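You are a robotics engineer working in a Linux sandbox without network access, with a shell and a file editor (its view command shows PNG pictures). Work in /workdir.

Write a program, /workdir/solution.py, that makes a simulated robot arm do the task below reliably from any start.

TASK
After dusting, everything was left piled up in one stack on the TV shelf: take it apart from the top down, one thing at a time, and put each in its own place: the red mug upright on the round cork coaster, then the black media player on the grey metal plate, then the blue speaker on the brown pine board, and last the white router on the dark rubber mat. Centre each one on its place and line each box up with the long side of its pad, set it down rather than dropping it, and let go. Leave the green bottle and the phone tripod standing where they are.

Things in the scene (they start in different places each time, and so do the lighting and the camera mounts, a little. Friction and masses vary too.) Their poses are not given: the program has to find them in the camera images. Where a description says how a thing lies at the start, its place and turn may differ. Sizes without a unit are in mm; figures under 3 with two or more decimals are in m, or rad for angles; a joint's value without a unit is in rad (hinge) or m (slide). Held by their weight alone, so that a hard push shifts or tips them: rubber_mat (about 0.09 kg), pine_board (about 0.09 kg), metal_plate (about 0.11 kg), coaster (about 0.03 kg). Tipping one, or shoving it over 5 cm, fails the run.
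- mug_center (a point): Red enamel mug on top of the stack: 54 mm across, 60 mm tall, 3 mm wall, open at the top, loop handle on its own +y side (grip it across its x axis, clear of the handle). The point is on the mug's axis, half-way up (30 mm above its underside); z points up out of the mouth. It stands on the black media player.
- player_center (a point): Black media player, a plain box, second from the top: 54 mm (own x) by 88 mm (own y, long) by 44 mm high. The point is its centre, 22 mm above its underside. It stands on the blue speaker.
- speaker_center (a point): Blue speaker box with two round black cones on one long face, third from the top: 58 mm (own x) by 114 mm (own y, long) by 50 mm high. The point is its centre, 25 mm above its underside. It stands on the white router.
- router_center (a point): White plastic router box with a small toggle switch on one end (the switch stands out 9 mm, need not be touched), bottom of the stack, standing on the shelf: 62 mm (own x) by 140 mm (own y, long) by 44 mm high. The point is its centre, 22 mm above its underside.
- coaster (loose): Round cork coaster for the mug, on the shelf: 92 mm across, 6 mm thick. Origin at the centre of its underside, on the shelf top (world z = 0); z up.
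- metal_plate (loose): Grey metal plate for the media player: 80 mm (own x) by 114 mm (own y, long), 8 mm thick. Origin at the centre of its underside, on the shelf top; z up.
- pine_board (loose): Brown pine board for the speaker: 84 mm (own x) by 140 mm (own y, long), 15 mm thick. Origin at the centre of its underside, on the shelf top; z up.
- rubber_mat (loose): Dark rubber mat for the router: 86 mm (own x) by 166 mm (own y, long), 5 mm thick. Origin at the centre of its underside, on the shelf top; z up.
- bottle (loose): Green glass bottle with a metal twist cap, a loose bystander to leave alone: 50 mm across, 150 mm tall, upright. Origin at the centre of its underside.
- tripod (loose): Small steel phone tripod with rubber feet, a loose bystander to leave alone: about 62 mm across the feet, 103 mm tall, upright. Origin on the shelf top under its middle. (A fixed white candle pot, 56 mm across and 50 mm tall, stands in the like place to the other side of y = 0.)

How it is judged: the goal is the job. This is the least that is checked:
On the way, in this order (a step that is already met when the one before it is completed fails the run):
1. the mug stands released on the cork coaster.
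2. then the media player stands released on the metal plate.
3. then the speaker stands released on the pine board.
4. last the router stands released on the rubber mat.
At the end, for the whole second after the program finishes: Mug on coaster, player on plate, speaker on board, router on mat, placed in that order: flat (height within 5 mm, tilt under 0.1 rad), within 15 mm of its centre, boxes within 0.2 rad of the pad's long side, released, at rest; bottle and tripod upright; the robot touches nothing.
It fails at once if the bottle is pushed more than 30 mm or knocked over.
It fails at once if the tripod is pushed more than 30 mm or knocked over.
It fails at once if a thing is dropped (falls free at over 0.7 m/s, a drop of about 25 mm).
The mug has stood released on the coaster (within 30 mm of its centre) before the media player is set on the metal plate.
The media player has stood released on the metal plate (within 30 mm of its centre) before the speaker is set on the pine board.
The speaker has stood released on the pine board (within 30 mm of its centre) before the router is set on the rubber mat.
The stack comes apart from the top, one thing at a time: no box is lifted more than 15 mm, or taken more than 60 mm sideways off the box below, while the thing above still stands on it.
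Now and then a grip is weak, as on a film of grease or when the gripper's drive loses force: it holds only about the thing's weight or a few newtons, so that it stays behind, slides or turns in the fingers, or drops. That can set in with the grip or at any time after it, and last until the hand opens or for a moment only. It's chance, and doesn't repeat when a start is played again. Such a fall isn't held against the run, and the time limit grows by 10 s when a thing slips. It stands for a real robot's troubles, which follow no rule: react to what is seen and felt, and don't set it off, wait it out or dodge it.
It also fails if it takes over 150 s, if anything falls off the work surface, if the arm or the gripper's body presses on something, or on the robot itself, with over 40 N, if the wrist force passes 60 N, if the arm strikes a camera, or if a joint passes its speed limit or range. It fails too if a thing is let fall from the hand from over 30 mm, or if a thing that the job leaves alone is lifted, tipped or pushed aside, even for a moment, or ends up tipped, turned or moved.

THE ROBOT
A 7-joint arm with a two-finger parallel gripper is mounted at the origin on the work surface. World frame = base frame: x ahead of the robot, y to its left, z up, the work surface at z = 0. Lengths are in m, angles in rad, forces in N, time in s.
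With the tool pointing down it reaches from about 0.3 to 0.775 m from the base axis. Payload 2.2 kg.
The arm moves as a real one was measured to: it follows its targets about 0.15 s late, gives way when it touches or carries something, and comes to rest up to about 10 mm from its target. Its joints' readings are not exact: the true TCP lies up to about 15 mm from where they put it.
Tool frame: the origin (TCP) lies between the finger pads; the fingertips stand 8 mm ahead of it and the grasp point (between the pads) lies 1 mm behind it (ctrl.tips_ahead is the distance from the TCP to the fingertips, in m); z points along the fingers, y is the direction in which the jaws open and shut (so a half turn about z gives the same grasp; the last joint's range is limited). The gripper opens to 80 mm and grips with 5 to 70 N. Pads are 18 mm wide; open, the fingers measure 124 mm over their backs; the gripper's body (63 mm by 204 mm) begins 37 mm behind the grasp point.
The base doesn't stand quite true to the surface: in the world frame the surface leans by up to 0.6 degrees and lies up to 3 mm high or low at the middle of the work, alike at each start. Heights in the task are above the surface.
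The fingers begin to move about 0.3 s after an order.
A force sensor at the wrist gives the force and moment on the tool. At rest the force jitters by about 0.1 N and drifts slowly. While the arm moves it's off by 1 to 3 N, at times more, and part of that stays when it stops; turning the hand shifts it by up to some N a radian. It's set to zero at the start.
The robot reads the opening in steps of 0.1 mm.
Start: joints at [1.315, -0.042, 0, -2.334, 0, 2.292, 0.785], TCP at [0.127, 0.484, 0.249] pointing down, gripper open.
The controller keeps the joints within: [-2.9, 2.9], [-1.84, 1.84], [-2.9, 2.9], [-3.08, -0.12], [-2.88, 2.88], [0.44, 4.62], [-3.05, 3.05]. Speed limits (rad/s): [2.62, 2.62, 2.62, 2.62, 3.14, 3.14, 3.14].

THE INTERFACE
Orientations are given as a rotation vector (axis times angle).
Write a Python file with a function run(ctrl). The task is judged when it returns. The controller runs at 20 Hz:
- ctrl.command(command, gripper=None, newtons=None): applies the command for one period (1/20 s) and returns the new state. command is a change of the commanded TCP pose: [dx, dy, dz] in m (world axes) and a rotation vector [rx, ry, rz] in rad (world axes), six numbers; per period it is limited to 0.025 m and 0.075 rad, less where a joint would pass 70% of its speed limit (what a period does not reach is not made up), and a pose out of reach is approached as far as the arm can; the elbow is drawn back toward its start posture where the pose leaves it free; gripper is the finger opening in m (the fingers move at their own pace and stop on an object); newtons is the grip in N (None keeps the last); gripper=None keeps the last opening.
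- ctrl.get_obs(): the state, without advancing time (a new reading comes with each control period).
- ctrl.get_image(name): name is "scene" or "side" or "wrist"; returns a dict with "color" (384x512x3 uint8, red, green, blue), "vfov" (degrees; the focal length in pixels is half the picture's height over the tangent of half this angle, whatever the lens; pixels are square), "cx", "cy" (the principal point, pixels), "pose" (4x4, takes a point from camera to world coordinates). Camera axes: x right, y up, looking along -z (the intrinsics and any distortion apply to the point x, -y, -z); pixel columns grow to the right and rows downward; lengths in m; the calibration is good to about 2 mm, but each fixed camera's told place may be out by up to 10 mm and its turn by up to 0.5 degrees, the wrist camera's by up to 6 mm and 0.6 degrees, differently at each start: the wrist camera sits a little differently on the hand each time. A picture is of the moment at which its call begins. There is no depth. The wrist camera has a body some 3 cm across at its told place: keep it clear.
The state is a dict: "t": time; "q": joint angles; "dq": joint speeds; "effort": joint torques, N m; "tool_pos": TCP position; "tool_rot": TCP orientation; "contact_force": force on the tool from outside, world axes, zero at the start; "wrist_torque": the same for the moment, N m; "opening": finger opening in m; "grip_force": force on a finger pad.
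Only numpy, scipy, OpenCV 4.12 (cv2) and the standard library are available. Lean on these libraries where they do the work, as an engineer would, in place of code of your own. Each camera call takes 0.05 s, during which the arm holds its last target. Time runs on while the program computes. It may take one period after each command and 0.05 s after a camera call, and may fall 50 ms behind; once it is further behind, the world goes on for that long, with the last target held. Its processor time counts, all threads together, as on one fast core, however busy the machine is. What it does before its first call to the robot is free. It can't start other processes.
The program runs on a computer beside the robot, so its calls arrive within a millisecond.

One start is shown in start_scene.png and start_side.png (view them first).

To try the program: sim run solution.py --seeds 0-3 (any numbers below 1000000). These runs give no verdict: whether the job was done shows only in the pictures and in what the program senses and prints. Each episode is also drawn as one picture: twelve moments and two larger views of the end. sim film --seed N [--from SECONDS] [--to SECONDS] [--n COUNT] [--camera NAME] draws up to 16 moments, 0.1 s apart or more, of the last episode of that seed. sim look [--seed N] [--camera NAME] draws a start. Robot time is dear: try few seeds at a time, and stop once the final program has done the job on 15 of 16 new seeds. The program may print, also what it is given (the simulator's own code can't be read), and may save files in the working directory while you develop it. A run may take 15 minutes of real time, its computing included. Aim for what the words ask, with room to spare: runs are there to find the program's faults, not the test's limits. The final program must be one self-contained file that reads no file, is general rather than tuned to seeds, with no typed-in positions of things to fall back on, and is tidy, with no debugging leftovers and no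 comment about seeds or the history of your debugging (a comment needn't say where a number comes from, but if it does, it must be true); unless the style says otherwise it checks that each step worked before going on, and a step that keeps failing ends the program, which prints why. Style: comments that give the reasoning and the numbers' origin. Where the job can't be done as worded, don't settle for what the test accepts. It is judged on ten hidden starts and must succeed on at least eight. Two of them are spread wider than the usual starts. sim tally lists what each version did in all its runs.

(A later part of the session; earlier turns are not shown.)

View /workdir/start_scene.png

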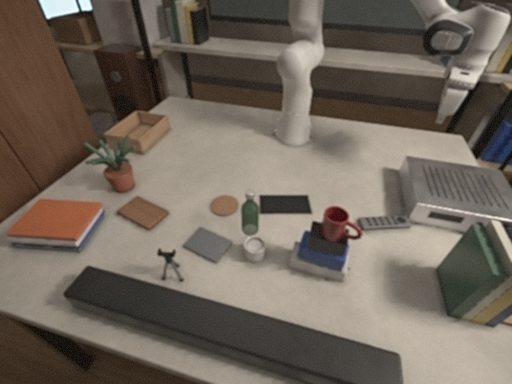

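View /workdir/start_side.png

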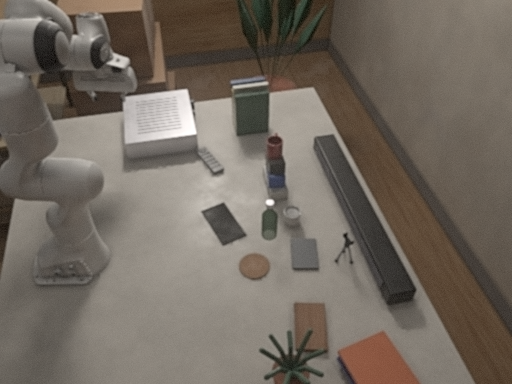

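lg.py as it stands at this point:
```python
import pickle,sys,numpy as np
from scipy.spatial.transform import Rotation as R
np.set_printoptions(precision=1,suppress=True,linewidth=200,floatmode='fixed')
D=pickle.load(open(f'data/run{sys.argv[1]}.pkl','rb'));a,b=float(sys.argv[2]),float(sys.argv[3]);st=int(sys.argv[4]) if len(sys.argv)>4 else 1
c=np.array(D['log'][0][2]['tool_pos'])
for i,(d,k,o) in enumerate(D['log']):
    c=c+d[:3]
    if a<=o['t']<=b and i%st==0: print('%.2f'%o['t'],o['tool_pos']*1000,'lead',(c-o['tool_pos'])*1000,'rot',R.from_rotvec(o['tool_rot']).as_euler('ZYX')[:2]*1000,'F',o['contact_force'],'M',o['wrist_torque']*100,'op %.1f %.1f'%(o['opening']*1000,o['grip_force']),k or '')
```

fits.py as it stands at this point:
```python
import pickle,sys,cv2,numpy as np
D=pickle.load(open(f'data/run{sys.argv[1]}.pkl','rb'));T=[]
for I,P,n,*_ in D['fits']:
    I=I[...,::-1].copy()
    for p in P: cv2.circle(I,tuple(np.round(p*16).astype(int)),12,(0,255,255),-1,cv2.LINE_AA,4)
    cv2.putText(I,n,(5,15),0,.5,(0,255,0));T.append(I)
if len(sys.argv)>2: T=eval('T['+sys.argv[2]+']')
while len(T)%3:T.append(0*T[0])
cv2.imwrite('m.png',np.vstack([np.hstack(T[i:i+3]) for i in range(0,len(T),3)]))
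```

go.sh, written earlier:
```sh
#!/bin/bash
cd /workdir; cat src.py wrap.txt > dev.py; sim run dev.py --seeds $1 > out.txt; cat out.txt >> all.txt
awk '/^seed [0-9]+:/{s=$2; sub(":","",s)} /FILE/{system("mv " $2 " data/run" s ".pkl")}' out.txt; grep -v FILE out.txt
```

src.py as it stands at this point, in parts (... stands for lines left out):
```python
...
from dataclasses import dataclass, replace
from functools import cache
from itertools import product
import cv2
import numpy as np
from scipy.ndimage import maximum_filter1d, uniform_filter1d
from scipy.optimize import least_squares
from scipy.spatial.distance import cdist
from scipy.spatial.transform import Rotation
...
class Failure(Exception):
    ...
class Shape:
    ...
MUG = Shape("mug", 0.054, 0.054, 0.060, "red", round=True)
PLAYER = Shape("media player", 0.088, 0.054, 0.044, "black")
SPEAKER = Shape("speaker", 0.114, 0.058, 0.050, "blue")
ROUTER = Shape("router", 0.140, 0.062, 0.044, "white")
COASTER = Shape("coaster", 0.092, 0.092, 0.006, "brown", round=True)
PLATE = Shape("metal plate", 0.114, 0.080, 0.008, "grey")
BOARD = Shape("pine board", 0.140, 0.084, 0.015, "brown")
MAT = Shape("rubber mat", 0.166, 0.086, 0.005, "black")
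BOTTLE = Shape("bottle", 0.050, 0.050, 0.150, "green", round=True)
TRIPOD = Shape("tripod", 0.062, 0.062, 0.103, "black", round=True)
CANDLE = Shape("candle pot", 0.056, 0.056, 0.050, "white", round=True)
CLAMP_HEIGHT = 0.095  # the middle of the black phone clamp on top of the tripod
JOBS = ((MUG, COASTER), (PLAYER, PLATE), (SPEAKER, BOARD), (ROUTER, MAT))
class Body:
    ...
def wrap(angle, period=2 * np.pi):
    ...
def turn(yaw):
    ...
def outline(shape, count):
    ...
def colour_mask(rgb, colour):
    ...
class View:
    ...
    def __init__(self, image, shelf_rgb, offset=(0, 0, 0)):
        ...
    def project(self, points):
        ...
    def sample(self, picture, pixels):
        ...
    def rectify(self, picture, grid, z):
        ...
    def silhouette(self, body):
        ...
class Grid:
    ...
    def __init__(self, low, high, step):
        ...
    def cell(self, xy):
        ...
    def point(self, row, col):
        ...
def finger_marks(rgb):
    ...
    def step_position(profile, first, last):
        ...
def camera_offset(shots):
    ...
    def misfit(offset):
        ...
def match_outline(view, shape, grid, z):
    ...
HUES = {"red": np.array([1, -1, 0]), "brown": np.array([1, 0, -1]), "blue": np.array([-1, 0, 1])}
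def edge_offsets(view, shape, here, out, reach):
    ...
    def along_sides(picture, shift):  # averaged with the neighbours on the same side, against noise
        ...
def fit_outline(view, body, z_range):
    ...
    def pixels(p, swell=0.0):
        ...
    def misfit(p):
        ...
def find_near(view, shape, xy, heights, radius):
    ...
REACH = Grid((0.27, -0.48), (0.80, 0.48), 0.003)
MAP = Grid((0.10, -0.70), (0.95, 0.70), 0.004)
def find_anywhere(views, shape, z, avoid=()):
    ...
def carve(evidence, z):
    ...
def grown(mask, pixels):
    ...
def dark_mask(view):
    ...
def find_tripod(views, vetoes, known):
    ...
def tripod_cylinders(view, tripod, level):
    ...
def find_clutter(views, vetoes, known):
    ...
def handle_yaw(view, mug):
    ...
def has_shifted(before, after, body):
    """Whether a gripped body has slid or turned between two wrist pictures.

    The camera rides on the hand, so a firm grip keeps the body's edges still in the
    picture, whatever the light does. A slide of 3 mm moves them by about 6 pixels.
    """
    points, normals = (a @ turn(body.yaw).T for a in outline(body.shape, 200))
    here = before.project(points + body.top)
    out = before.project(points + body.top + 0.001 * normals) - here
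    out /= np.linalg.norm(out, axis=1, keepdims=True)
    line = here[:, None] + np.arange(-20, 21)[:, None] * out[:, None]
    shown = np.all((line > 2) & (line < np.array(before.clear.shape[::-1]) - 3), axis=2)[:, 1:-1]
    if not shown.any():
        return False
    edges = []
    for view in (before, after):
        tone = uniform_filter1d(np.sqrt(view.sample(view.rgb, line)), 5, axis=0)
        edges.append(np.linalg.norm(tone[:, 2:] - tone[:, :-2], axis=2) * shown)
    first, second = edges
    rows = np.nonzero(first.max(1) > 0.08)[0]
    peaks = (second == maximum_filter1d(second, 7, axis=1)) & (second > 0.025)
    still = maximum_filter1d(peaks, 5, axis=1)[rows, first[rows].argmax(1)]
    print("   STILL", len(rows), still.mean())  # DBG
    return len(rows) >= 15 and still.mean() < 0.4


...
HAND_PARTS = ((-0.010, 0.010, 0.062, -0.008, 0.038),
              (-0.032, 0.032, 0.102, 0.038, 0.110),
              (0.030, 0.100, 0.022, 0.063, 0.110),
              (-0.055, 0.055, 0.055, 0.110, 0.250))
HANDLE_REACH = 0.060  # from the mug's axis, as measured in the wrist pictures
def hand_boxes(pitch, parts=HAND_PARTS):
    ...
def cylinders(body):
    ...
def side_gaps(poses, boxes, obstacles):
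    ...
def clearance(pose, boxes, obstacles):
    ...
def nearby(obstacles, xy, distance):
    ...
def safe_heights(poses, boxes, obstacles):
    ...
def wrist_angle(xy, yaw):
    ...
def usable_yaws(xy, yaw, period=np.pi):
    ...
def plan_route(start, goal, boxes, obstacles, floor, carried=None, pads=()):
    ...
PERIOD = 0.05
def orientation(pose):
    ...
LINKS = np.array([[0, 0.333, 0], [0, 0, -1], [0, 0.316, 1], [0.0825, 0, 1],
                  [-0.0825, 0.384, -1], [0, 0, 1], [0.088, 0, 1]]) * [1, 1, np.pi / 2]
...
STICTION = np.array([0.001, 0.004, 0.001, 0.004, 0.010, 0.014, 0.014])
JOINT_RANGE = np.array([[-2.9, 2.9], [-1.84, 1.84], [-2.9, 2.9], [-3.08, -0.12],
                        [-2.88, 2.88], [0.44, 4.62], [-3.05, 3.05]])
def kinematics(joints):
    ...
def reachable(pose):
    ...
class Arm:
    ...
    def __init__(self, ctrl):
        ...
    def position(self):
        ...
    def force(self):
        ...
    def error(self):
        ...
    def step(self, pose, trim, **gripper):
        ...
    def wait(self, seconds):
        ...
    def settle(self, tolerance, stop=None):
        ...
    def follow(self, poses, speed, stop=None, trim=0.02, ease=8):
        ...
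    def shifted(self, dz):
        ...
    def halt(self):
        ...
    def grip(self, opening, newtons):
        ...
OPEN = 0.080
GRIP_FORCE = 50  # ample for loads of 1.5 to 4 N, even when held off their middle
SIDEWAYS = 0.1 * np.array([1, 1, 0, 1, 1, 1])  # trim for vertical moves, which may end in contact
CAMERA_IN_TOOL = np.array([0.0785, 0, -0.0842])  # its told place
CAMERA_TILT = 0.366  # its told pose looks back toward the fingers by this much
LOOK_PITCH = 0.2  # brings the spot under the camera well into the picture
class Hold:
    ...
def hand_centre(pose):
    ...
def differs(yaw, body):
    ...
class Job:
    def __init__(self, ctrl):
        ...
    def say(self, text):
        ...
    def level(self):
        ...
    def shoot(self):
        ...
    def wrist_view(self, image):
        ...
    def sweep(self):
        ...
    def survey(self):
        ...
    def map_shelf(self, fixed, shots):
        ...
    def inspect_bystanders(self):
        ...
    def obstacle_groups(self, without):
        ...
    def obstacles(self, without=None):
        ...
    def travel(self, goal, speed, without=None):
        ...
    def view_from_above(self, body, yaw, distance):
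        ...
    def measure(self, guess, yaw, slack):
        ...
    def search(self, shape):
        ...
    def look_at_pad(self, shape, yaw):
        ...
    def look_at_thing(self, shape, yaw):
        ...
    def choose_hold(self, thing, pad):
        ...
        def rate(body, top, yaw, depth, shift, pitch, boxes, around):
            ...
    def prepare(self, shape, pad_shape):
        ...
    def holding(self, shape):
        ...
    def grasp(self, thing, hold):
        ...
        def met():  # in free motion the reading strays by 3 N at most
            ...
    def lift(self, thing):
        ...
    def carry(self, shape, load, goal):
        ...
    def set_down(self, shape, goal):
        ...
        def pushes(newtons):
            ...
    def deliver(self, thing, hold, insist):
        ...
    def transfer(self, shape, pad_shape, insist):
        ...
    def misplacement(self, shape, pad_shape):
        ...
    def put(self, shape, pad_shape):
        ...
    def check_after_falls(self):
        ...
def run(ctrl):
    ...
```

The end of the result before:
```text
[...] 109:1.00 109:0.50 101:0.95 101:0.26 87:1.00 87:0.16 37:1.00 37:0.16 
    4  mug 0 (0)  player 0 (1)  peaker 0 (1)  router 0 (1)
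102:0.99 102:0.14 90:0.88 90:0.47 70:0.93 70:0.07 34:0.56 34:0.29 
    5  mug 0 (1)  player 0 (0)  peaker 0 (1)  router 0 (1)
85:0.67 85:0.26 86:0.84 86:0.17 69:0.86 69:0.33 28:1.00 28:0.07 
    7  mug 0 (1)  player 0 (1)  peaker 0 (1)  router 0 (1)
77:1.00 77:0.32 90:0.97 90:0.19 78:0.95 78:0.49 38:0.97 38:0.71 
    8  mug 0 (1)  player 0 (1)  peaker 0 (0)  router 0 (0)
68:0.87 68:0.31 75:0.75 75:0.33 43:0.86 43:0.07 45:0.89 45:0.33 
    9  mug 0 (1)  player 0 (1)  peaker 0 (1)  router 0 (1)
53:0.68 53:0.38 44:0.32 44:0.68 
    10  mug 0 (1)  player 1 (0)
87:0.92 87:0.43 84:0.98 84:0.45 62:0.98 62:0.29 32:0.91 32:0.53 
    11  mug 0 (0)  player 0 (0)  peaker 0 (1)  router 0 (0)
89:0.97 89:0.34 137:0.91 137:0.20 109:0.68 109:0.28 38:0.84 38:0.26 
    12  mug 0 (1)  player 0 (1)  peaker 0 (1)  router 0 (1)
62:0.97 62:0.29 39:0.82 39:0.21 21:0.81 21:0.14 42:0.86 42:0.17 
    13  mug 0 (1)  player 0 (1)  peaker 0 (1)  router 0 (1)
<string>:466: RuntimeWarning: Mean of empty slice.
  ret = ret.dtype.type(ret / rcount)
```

```bash
cd /workdir; sed -i 's/still.mean() < 0.4$/still.mean() < 0.45  # firm grips have kept 0.56 or more, a 4 mm slide 0.32/' src.py; cat > fault.py <<'E'

import random,time as _t
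_rng=random.Random(int(_t.time()*1e6))
_F={'n':None,'done':set(),'hold':0}
_carry,_lift=Job.carry,Job.lift
_plan={s:m for s,m in zip(_rng.sample([MUG,PLAYER,SPEAKER,ROUTER],2),('stay','drop'))}
def _c(self,shape,load,goal):
    if _plan.get(shape)=='drop' and shape not in _F['done']:
        _F['done'].add(shape);_F['n']=int(np.linalg.norm((goal-self.arm.pose)[:2])/.22*20*_rng.uniform(.3,1.1))+2;_F['w']=shape.width;_F['len']=3
    return _carry(self,shape,load,goal)
def _l(self,thing):
    if _plan.get(thing.shape)=='stay' and thing.shape not in _F['done']:
        _F['done'].add(thing.shape);self.arm.grip(thing.shape.width+.003,50);_F['n']=None;_F['hold']=10
    return _lift(self,thing)
Job.carry,Job.lift=_c,_l
def FAULT(job,k):
    if _F['n'] is not None:
        _F['n']-=1
        if _F['n']<=0:
            _F['n']=None;_F['hold']=6;print('INJECT drop',job.arm.state['t'],job.arm.position);return dict(gripper=_F['w']+.004)
    elif _F['hold']:
        _F['hold']-=1
        if not _F['hold']: return dict(gripper=0)
    return k
E
sed -i "s/_F\['hold'\]=10/_F['hold']=14/" fault.py
./go.sh 14-15 fault.py | grep -v -e ' hold ' -e '^ *[67]\.. s.*\]' -e route
```

```text
seed 14: ran (112.51 s, 3.06 s of it while the program computed)
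  peaks (forces smoothed over 0.04 s; joint_speed as a share of its limit): {'wrist_N': 6.16, 'joint_speed': 0.6}
  printed:
      12.2 s  tripod [0.619 0.132 0.01  0.103 0.623 0.144 0.033 0.035] [-3.292  5.636] bottle [ 0.506 -0.057  0.089] 0.59 [-10.445  -0.057 -60.884]
      14.3 s  coaster [ 0.44  -0.224  0.006] 0.00 0.96 moved [ 8.439 10.079  0.282] from 0.23
      15.7 s  mug [ 0.618 -0.237  0.203] 0.00 0.95 moved [-6.036  5.965  5.09 ] from 0.16
      18.9 s  grip 0.0523 49.9 err [-1.78   0.525 -0.298]
      20.9 s  the mug stayed behind
      24.6 s  mug [ 0.621 -0.237  0.204] 0.00 0.97 moved [ 2.904 -0.335  0.459] from 0.17
      29.5 s  grip 0.0523 49.9 err [-0.742  0.427  1.378]
       STILL 64 0.859375
      35.4 s  touch at [ 0.072 -0.174 -0.277] F [-1.493  0.049  4.055]
      38.3 s  mug [ 0.441 -0.222  0.066] 0.00 0.82 moved [ 0.976  1.508 -0.381] from 0.17
      38.3 s  the mug is on the coaster, 1.8 mm and 0.000 rad off
      41.2 s  metal plate [0.708 0.058 0.013] 1.59 0.97 moved [0.114 4.281 5.074] from 0.22
      42.9 s  media player [ 0.616 -0.241  0.141] 1.42 0.97 moved [-1.955 -3.56  -2.732] from 0.17
      46.4 s  grip 0.0538 49.8 err [-0.721 -0.252 -1.056]
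       STILL 86 1.0
      52.7 s  touch at [ 0.145 -0.069 -0.331] F [-1.228 -0.096  4.686]
      55.6 s  media player [0.71  0.057 0.055] 1.59 0.86 moved [ 2.349 -0.928 -2.275] from 0.18
      55.6 s  the media player is on the metal plate, 2.5 mm and 0.009 rad off
      59.6 s  pine board [0.482 0.074 0.013] 1.32 0.94 moved [-1.255  8.107 -4.604] from 0.23
      61.5 s  speaker [ 0.616 -0.246  0.093] 1.53 0.94 moved [-0.457 -5.417 -3.298] from 0.17
      65.5 s  grip 0.0578 49.9 err [-0.48   0.098 -0.99 ]
       STILL 73 0.4794520547945205
    INJECT drop 68.3417 [ 0.611 -0.043  0.178]
      69.1 s  the speaker slipped out of the fingers
      72.1 s  search speaker [0.636 0.017 0.053] 2.04 0.88
      73.2 s  speaker [0.634 0.017 0.051] 2.07 0.94 moved [-1.301 -0.353 -2.297] from 0.23
      76.4 s  pine board [0.485 0.078 0.014] 1.32 0.93 moved [ 2.844  3.758 -1.29 ] from 0.22
      77.7 s  speaker [0.637 0.02  0.052] 2.07 0.86 moved [2.121 3.601 0.628] from 0.18
      82.0 s  grip 0.0602 47.3 err [-0.138 -0.191  0.33 ]
       STILL 124 0.7096774193548387
      88.5 s  touch at [ 0.068  0.172 -0.925] F [-1.801 -0.317  5.717]
      91.3 s  speaker [0.487 0.077 0.062] 1.32 0.95 moved [ 2.766 -0.454 -2.236] from 0.17
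      91.3 s  the speaker is on the pine board, 2.8 mm and 0.005 rad off
      93.5 s  rubber mat [0.623 0.295 0.01 ] 1.71 0.97 moved [-7.021  0.941  5.252] from 0.21
     100.3 s  grip 0.0618 49.8 err [ 0.076 -0.037  0.223]
       STILL 79 0.9873417721518988
     108.2 s  touch at [ 0.042 -0.149 -3.367] F [-2.486 -1.635  3.952]
     110.9 s  done
    least room 11.7 mm at 90.0 s
seed 15: ran (90.26 s, 2.71 s of it while the program computed)
  peaks (forces smoothed over 0.04 s; joint_speed as a share of its limit): {'wrist_N': 14.43, 'joint_speed': 0.7}
  printed:
      13.0 s  tripod [ 0.78  -0.161  0.031  0.103  0.78  -0.161  0.031  0.103] [0. 0.] bottle [ 0.474 -0.049  0.089] 0.61 [ -0.249   8.16  -61.383]
      15.2 s  coaster [ 0.547 -0.214  0.008] 0.00 0.97 moved [12.861 10.959  1.594] from 0.23
      18.0 s  mug [0.53  0.144 0.2  ] 0.00 0.99 moved [-1.186  6.134  0.301] from 0.17
      22.2 s  grip 0.0523 49.9 err [-0.23   0.291 -0.882]
      23.6 s  the grip on the mug is weak; putting it back to grip it anew
      23.8 s  touch at [-0.232 -0.264 46.533] F [0.25  0.091 0.543]
      27.4 s  mug [0.541 0.149 0.2  ] 0.00 0.99 moved [11.288  4.628  0.216] from 0.17
      31.3 s  grip 0.0523 49.9 err [-0.514 -0.065 -1.014]
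       STILL 62 1.0
      34.2 s  the mug met something on its way
      38.9 s  touch at [0.336 0.046 2.035] F [-2.692  2.15   9.038]
      41.8 s  mug [ 0.547 -0.213  0.068] 0.00 0.88 moved [-0.233  0.726  0.414] from 0.17
      41.8 s  the mug is on the coaster, 0.8 mm and 0.000 rad off
      45.0 s  metal plate [ 0.576 -0.033  0.011] 1.81 0.78 moved [12.02   6.263  1.265] from 0.27
      48.1 s  media player [0.531 0.147 0.134] 0.55 0.71 moved [ 0.995  2.973 -5.565] from 0.17
      53.4 s  grip 0.0538 49.9 err [-2.269 -1.123 -1.038]
       STILL 138 0.9927536231884058
      61.1 s  touch at [ 0.285 -0.245 -5.624] F [-1.314 -0.223  5.59 ]
      64.4 s  media player [ 0.577 -0.036  0.051] 1.82 0.89 moved [ 1.315 -3.55  -4.111] from 0.18
      64.4 s  the media player is on the metal plate, 3.8 mm and 0.005 rad off
      68.8 s  pine board [ 0.684 -0.181  0.02 ] 1.82 0.91 moved [2.543 8.428 2.437] from 0.21
      71.3 s  speaker [0.533 0.148 0.091] 0.47 0.97 moved [2.457 0.989 0.733] from 0.16
      76.6 s  grip 0.0578 49.8 err [-0.139 -1.108  1.214]
       STILL 133 0.9774436090225563
    INJECT drop 78.8917 [0.583 0.107 0.098]
      79.6 s  the speaker slipped out of the fingers
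      83.8 s  search speaker [0.672 0.035 0.053] 3.06 0.91
      86.0 s  speaker [0.673 0.037 0.051] 3.06 0.99 moved [ 1.204  2.047 -1.773] from 0.17
      88.5 s  pine board [ 0.684 -0.181  0.021] 1.82 0.92 moved [ 0.181 -0.663  2.785] from 0.21
      88.5 s  giving up: no way to move the speaker without touching the bottle or the tripod
    least room -2.1 mm at 62.5 s
seed 14 drawn, picture: /workdir/pics/film_25_14.png
seed 15 drawn, picture: /workdir/pics/film_25_15.png
2 run
```

```bash
cd /workdir; grep -A70 '^seed 15' out.txt | grep -e ' 6\.. s' -e route\ z -e hold | cut -c1-170; python3 lg.py 15 33 34.6 2;  python3 lg.py 15 60.5 63.5 3; python3 offmap.py 15 14 >/dev/null; cp m.png m2.png; python3 fits.py 15 '0:15'
```

View /workdir/m2.png

View /workdir/m.png

```text
       6.9 s  mug [0.531 0.138 0.198] 0.94
       6.9 s  rubber mat [0.702 0.15  0.005] 1.00
       6.9 s  pine board [ 0.681 -0.189  0.015] 0.93
       6.9 s  coaster [ 0.534 -0.225  0.006] 0.98
       6.9 s  metal plate [ 0.564 -0.039  0.008] 0.97
       6.9 s  bottle [ 0.474 -0.057  0.003] 0.94
       6.9 s  candle pot [0.585 0.261 0.05 ] 0.88
       6.9 s  tripod [ 0.78  -0.161  0.103] clutter 573
      13.0 s     hold [0.531 0.138 0.174 0.224 0.   ] [ 0.534 -0.225  0.042  0.     0.   ] [-0.017  0.043  0.027 -0.036] room 54 cost 0.1
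      15.2 s     hold [0.531 0.138 0.174 0.224 0.   ] [ 0.547 -0.214  0.044  0.     0.   ] [-0.017  0.043  0.027 -0.036] room 50 cost 0.1
      18.0 s     hold [0.53  0.144 0.176 0.292 0.   ] [ 0.547 -0.214  0.044  0.524  0.   ] [-0.017  0.043  0.027 -0.036] room 53 cost 0.1
      18.0 s     hold [0.53  0.144 0.176 0.292 0.   ] [ 0.547 -0.214  0.044  0.524  0.   ] [-0.017  0.043  0.027 -0.036] room 53 cost 0.1
      27.4 s     hold [0.541 0.149 0.176 0.201 0.   ] [ 0.547 -0.214  0.044  0.     0.   ] [-0.017  0.043  0.027 -0.036] room 50 cost 0.1
      27.4 s     hold [0.541 0.149 0.176 0.201 0.   ] [ 0.547 -0.214  0.044  0.     0.   ] [-0.017  0.043  0.027 -0.036] room 50 cost 0.1
      32.7 s  route z [0.224 0.201 0.182 0.132 0.087 0.073 0.073 0.073 0.073]
      34.4 s  route z [0.123 0.123 0.123 0.123 0.123 0.123 0.123 0.123 0.123]
      41.8 s     hold [0.509 0.138 0.122 0.292 0.6  ] [ 0.569 -0.06   0.034  1.815  0.6  ] [ 0.022  0.044  0.027 -0.026] room 4 cost 14.3
      45.0 s     hold [0.509 0.138 0.122 0.292 0.6  ] [ 0.581 -0.054  0.037  1.814  0.6  ] [ 0.022  0.044  0.027 -0.026] room 1 cost 19.0
      48.1 s     hold [0.512 0.136 0.116 0.552 0.6  ] [ 0.581 -0.054  0.037  1.814  0.6  ] [ 0.022  0.044  0.027 -0.026] room 1 cost 18.7
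      48.1 s     hold [0.512 0.136 0.116 0.552 0.6  ] [ 0.581 -0.054  0.037  1.814  0.6  ] [ 0.022  0.044  0.027 -0.026] room 1 cost 18.7
      54.7 s  route z [0.164 0.141 0.141 0.141 0.156 0.173 0.189 0.189 0.189]
      64.4 s     hold [0.503 0.13  0.072 0.552 0.6  ] [ 0.673 -0.157  0.047 -1.326  0.6  ] [ 0.033  0.057  0.029 -0.032] room -6 cost 32.8
      68.8 s     hold [0.503 0.13  0.072 0.552 0.6  ] [ 0.675 -0.149  0.052 -1.318  0.6  ] [ 0.033  0.057  0.029 -0.032] room 3 cost 18.5
      71.3 s     hold [0.504 0.133 0.073 0.474 0.6  ] [ 0.675 -0.149  0.052 -1.318  0.6  ] [ 0.033  0.057  0.029 -0.032] room 3 cost 18.2
      71.3 s     hold [0.504 0.133 0.073 0.474 0.6  ] [ 0.675 -0.149  0.052 -1.318  0.6  ] [ 0.033  0.057  0.029 -0.032] room 3 cost 18.2
      78.0 s  route z [0.122 0.098 0.098 0.098 0.088 0.099 0.147 0.163 0.143]
      86.0 s     hold [ 0.64   0.039  0.039 -0.077  0.4  ] [ 0.675 -0.149  0.058 -1.318  0.4  ] [ 0.033  0.057  0.029 -0.038] room -5 cost 32.8
      88.5 s     hold [ 0.64   0.039  0.039 -0.077  0.4  ] [ 0.676 -0.149  0.059 -1.319  0.4  ] [ 0.033  0.057  0.029 -0.038] room -5 cost 32.7
      88.5 s     hold [ 0.64   0.039  0.039 -0.077  0.4  ] [ 0.676 -0.149  0.059 -1.319  0.4  ] [ 0.033  0.057  0.029 -0.038] room -5 cost 32.7
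33.04 [542.3 144.6 221.9] lead [22.5 -8.3 -8.3] rot [194.3  -1.3] F [-0.4  1.3 -0.5] M [ 4.6  5.9 -1.1] op 52.3 49.9 
33.14 [548.7 138.9 218.9] lead [ 31.7 -12.0 -11.4] rot [189.5  -0.6] F [-1.8  1.0 -0.1] M [ 6.1  8.2 -0.6] op 52.3 49.9 
33.24 [560.8 130.4 213.8] lead [ 32.4 -15.7 -12.0] rot [184.5  -1.2] F [-0.3  1.8  0.2] M [9.2 2.8 0.4] op 52.3 49.9 
33.34 [576.6 118.7 206.9] lead [ 34.3 -16.4  -5.7] rot [178.6  -1.2] F [-0.3 -0.9 -2.0] M [5.2 2.9 1.0] op 52.3 49.9 
33.44 [595.2 105.4 201.4] lead [ 32.2 -16.2  -1.9] rot [172.3  -6.1] F [-0.6  1.6 -0.3] M [ 3.8 -3.8 -1.0] op 52.3 49.9 
33.54 [613.6  91.7 199.1] lead [ 27.9 -15.8  -5.2] rot [166.1  -9.6] F [ 0.3 -0.4 -1.1] M [ 1.7 -7.1  0.1] op 52.3 49.9 
33.64 [629.3  78.3 196.8] lead [ 28.8 -14.8 -10.2] rot [159.4  -9.7] F [ 0.4 -0.7 -0.2] M [ 1.2 -4.4 -1.6] op 52.3 49.9 
33.74 [643.3  65.5 191.4] lead [ 24.8 -15.2 -17.7] rot [152.9 -13.5] F [ 0.3 -0.7  0.6] M [ 2.4 -4.2 -0.9] op 52.3 49.9 
33.84 [654.3  53.0 181.5] lead [ 20.7 -16.1 -23.2] rot [146.4 -11.4] F [ 0.4 -0.1 -1.7] M [  5.1 -10.3   1.8] op 52.3 49.9 
33.94 [661.1  40.1 166.3] lead [ 18.8 -17.4 -23.5] rot [139.6   0.4] F [ 0.6  0.5 -1.4] M [ 4.3 -4.5  0.3] op 52.3 49.9 
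34.04 [666.4  26.5 149.2] lead [ 16.5 -18.6 -21.8] rot [132.4   9.8] F [-0.4 -0.5 -1.9] M [ 6.6 -7.8 -1.2] op 52.3 49.9 
34.14 [671.9  14.2 136.8] lead [ 10.4 -21.4 -26.0] rot [124.9   9.5] F [0.2 0.3 0.1] M [ 15.2 -17.6   1.1] op 52.3 49.9 
34.24 [672.8  -0.8 121.0] lead [  6.1 -22.0 -26.7] rot [117.0  15.6] F [-8.6  1.6 27.7] M [-79.5 167.8 -18.9] op 52.3 64.7 
34.34 [671.4 -17.0 105.5] lead [-1.6 14.1 14.0] rot [107.2  22.2] F [ 1.4 -2.8 -1.8] M [-22.0 -20.9   2.5] op 52.3 49.9 
34.44 [669.4 -20.1  99.1] lead [-0.6 21.4 25.2] rot [102.3  30.6] F [-1.2 -4.2 -4.2] M [-42.0  -2.3   0.3] op 52.3 49.9 
34.54 [673.7  -5.5 109.7] lead [-4.6  2.5 15.4] rot [112.0  13.9] F [-0.3  0.5 -2.0] M [ 15.2 -14.6  -0.8] op 52.3 49.9 
60.50 [581.4 -54.2  40.3] lead [  9.1  -2.9 -18.3] rot [1820.2 -600.1] F [ 0.2  0.1 -2.2] M [-123.2  -25.9   -1.5] op 53.8 49.9 
60.65 [581.3 -54.2  37.3] lead [  9.2  -2.9 -18.3] rot [1820.7 -600.0] F [ 0.1  0.0 -2.0] M [-123.2  -26.2   -2.0] op 53.8 49.9 
60.80 [581.3 -54.3  34.4] lead [  9.2  -2.8 -18.4] rot [1821.1 -600.0] F [ 0.6 -0.0 -2.2] M [-123.7  -27.4   -2.3] op 53.8 49.9 
60.95 [581.2 -54.3  31.4] lead [  9.3  -2.8 -18.4] rot [1821.4 -600.0] F [ 0.6 -0.3 -0.1] M [-105.2  -16.9   -0.1] op 53.8 49.9 
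61.10 [581.6 -54.3  31.2] lead [  8.9  -2.8 -21.0] rot [1823.4 -601.5] F [-1.1 -0.3  3.4] M [-76.6  20.0   9.5] op 53.8 49.8 
61.25 [581.5 -54.4  31.3] lead [  8.9  -2.8 -21.0] rot [1824.8 -602.9] F [-0.6 -0.2  3.2] M [-75.8  11.6   5.4] op 53.8 49.8 
61.40 [581.5 -54.4  31.3] lead [  9.0  -2.7 -21.0] rot [1826.9 -603.9] F [-0.4 -0.1  3.1] M [-76.0   9.1   4.6] op 53.8 49.8 
61.55 [581.5 -54.2  29.5] lead [  8.9  -2.9 -19.2] rot [1827.8 -603.6] F [ 0.1 -0.0  0.9] M [-89.5 -17.4  -0.1] op 64.6 0.0 
61.70 [581.7 -54.0  28.0] lead [  8.8  -3.1 -17.7] rot [1829.2 -604.1] F [-0.1 -0.1  0.2] M [-90.3 -16.2  -1.0] op 78.0 0.0 
61.85 [582.0 -54.2  28.3] lead [  8.5  -2.9 -18.0] rot [1831.6 -604.4] F [0.0 0.2 0.4] M [-90.0 -18.0  -1.1] op 79.9 0.0 
62.00 [582.1 -54.3  28.6] lead [  8.2  -2.9 -17.7] rot [1833.2 -604.7] F [-0.1  0.1  0.3] M [-89.6 -17.6  -0.7] op 80.0 0.0 
62.15 [582.2 -54.3  28.8] lead [  6.0  -1.9 -13.1] rot [1822.6 -604.8] F [ 0.1 -0.2  0.4] M [-89.9 -16.5  -0.3] op 80.0 0.0 
62.30 [582.7 -53.4  29.3] lead [ 0.2 -0.1 -7.6] rot [1804.1 -604.5] F [-0.2 -0.2  0.2] M [-92.2 -16.2  -1.7] op 80.0 0.0 
62.45 [583.3 -51.4  30.7] lead [-1.2 -3.2  2.5] rot [1800.9 -603.7] F [-0.4  0.7 -0.0] M [-91.0 -18.3  -1.4] op 80.0 0.0 
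62.60 [585.2 -52.5  40.1] lead [-4.0 -3.5  6.3] rot [1804.9 -601.6] F [-0.8  0.4  0.1] M [-90.6 -18.7  -0.6] op 80.0 0.0 
62.75 [586.6 -55.1  55.7] lead [-6.6 -0.8 -0.9] rot [1810.0 -601.2] F [1.3 0.8 0.8] M [-88.6 -19.1  -2.5] op 80.0 0.0 
62.90 [584.7 -55.4  65.9] lead [-5.4 -0.2 -8.4] rot [1812.2 -601.8] F [0.8 0.6 0.5] M [-86.6 -16.5  -0.9] op 80.0 0.0 
63.05 [582.0 -54.3  68.1] lead [-3.6 -0.8 -4.2] rot [1812.5 -602.5] F [0.1 0.1 0.6] M [-88.2 -16.1  -0.3] op 80.0 0.0 
63.20 [581.8 -53.5  71.7] lead [-3.6 -1.6 18.1] rot [1812.0 -604.1] F [-0.3  0.7 -0.9] M [-98.5 -19.4   1.5] op 80.0 0.0 
63.35 [584.4 -53.3  95.4] lead [-7.0 -3.3 37.6] rot [1814.2 -607.4] F [-0.8  0.2 -0.9] M [-101.4  -20.0   -0.7] op 80.0 0.0 
63.50 [586.8 -55.4 142.3] lead [-3.7 -8.1 22.9] rot [1822.4 -596.9] F [ 2.1 -1.3  1.0] M [-86.9 -17.9  -0.5] op 80.0 0.0
```

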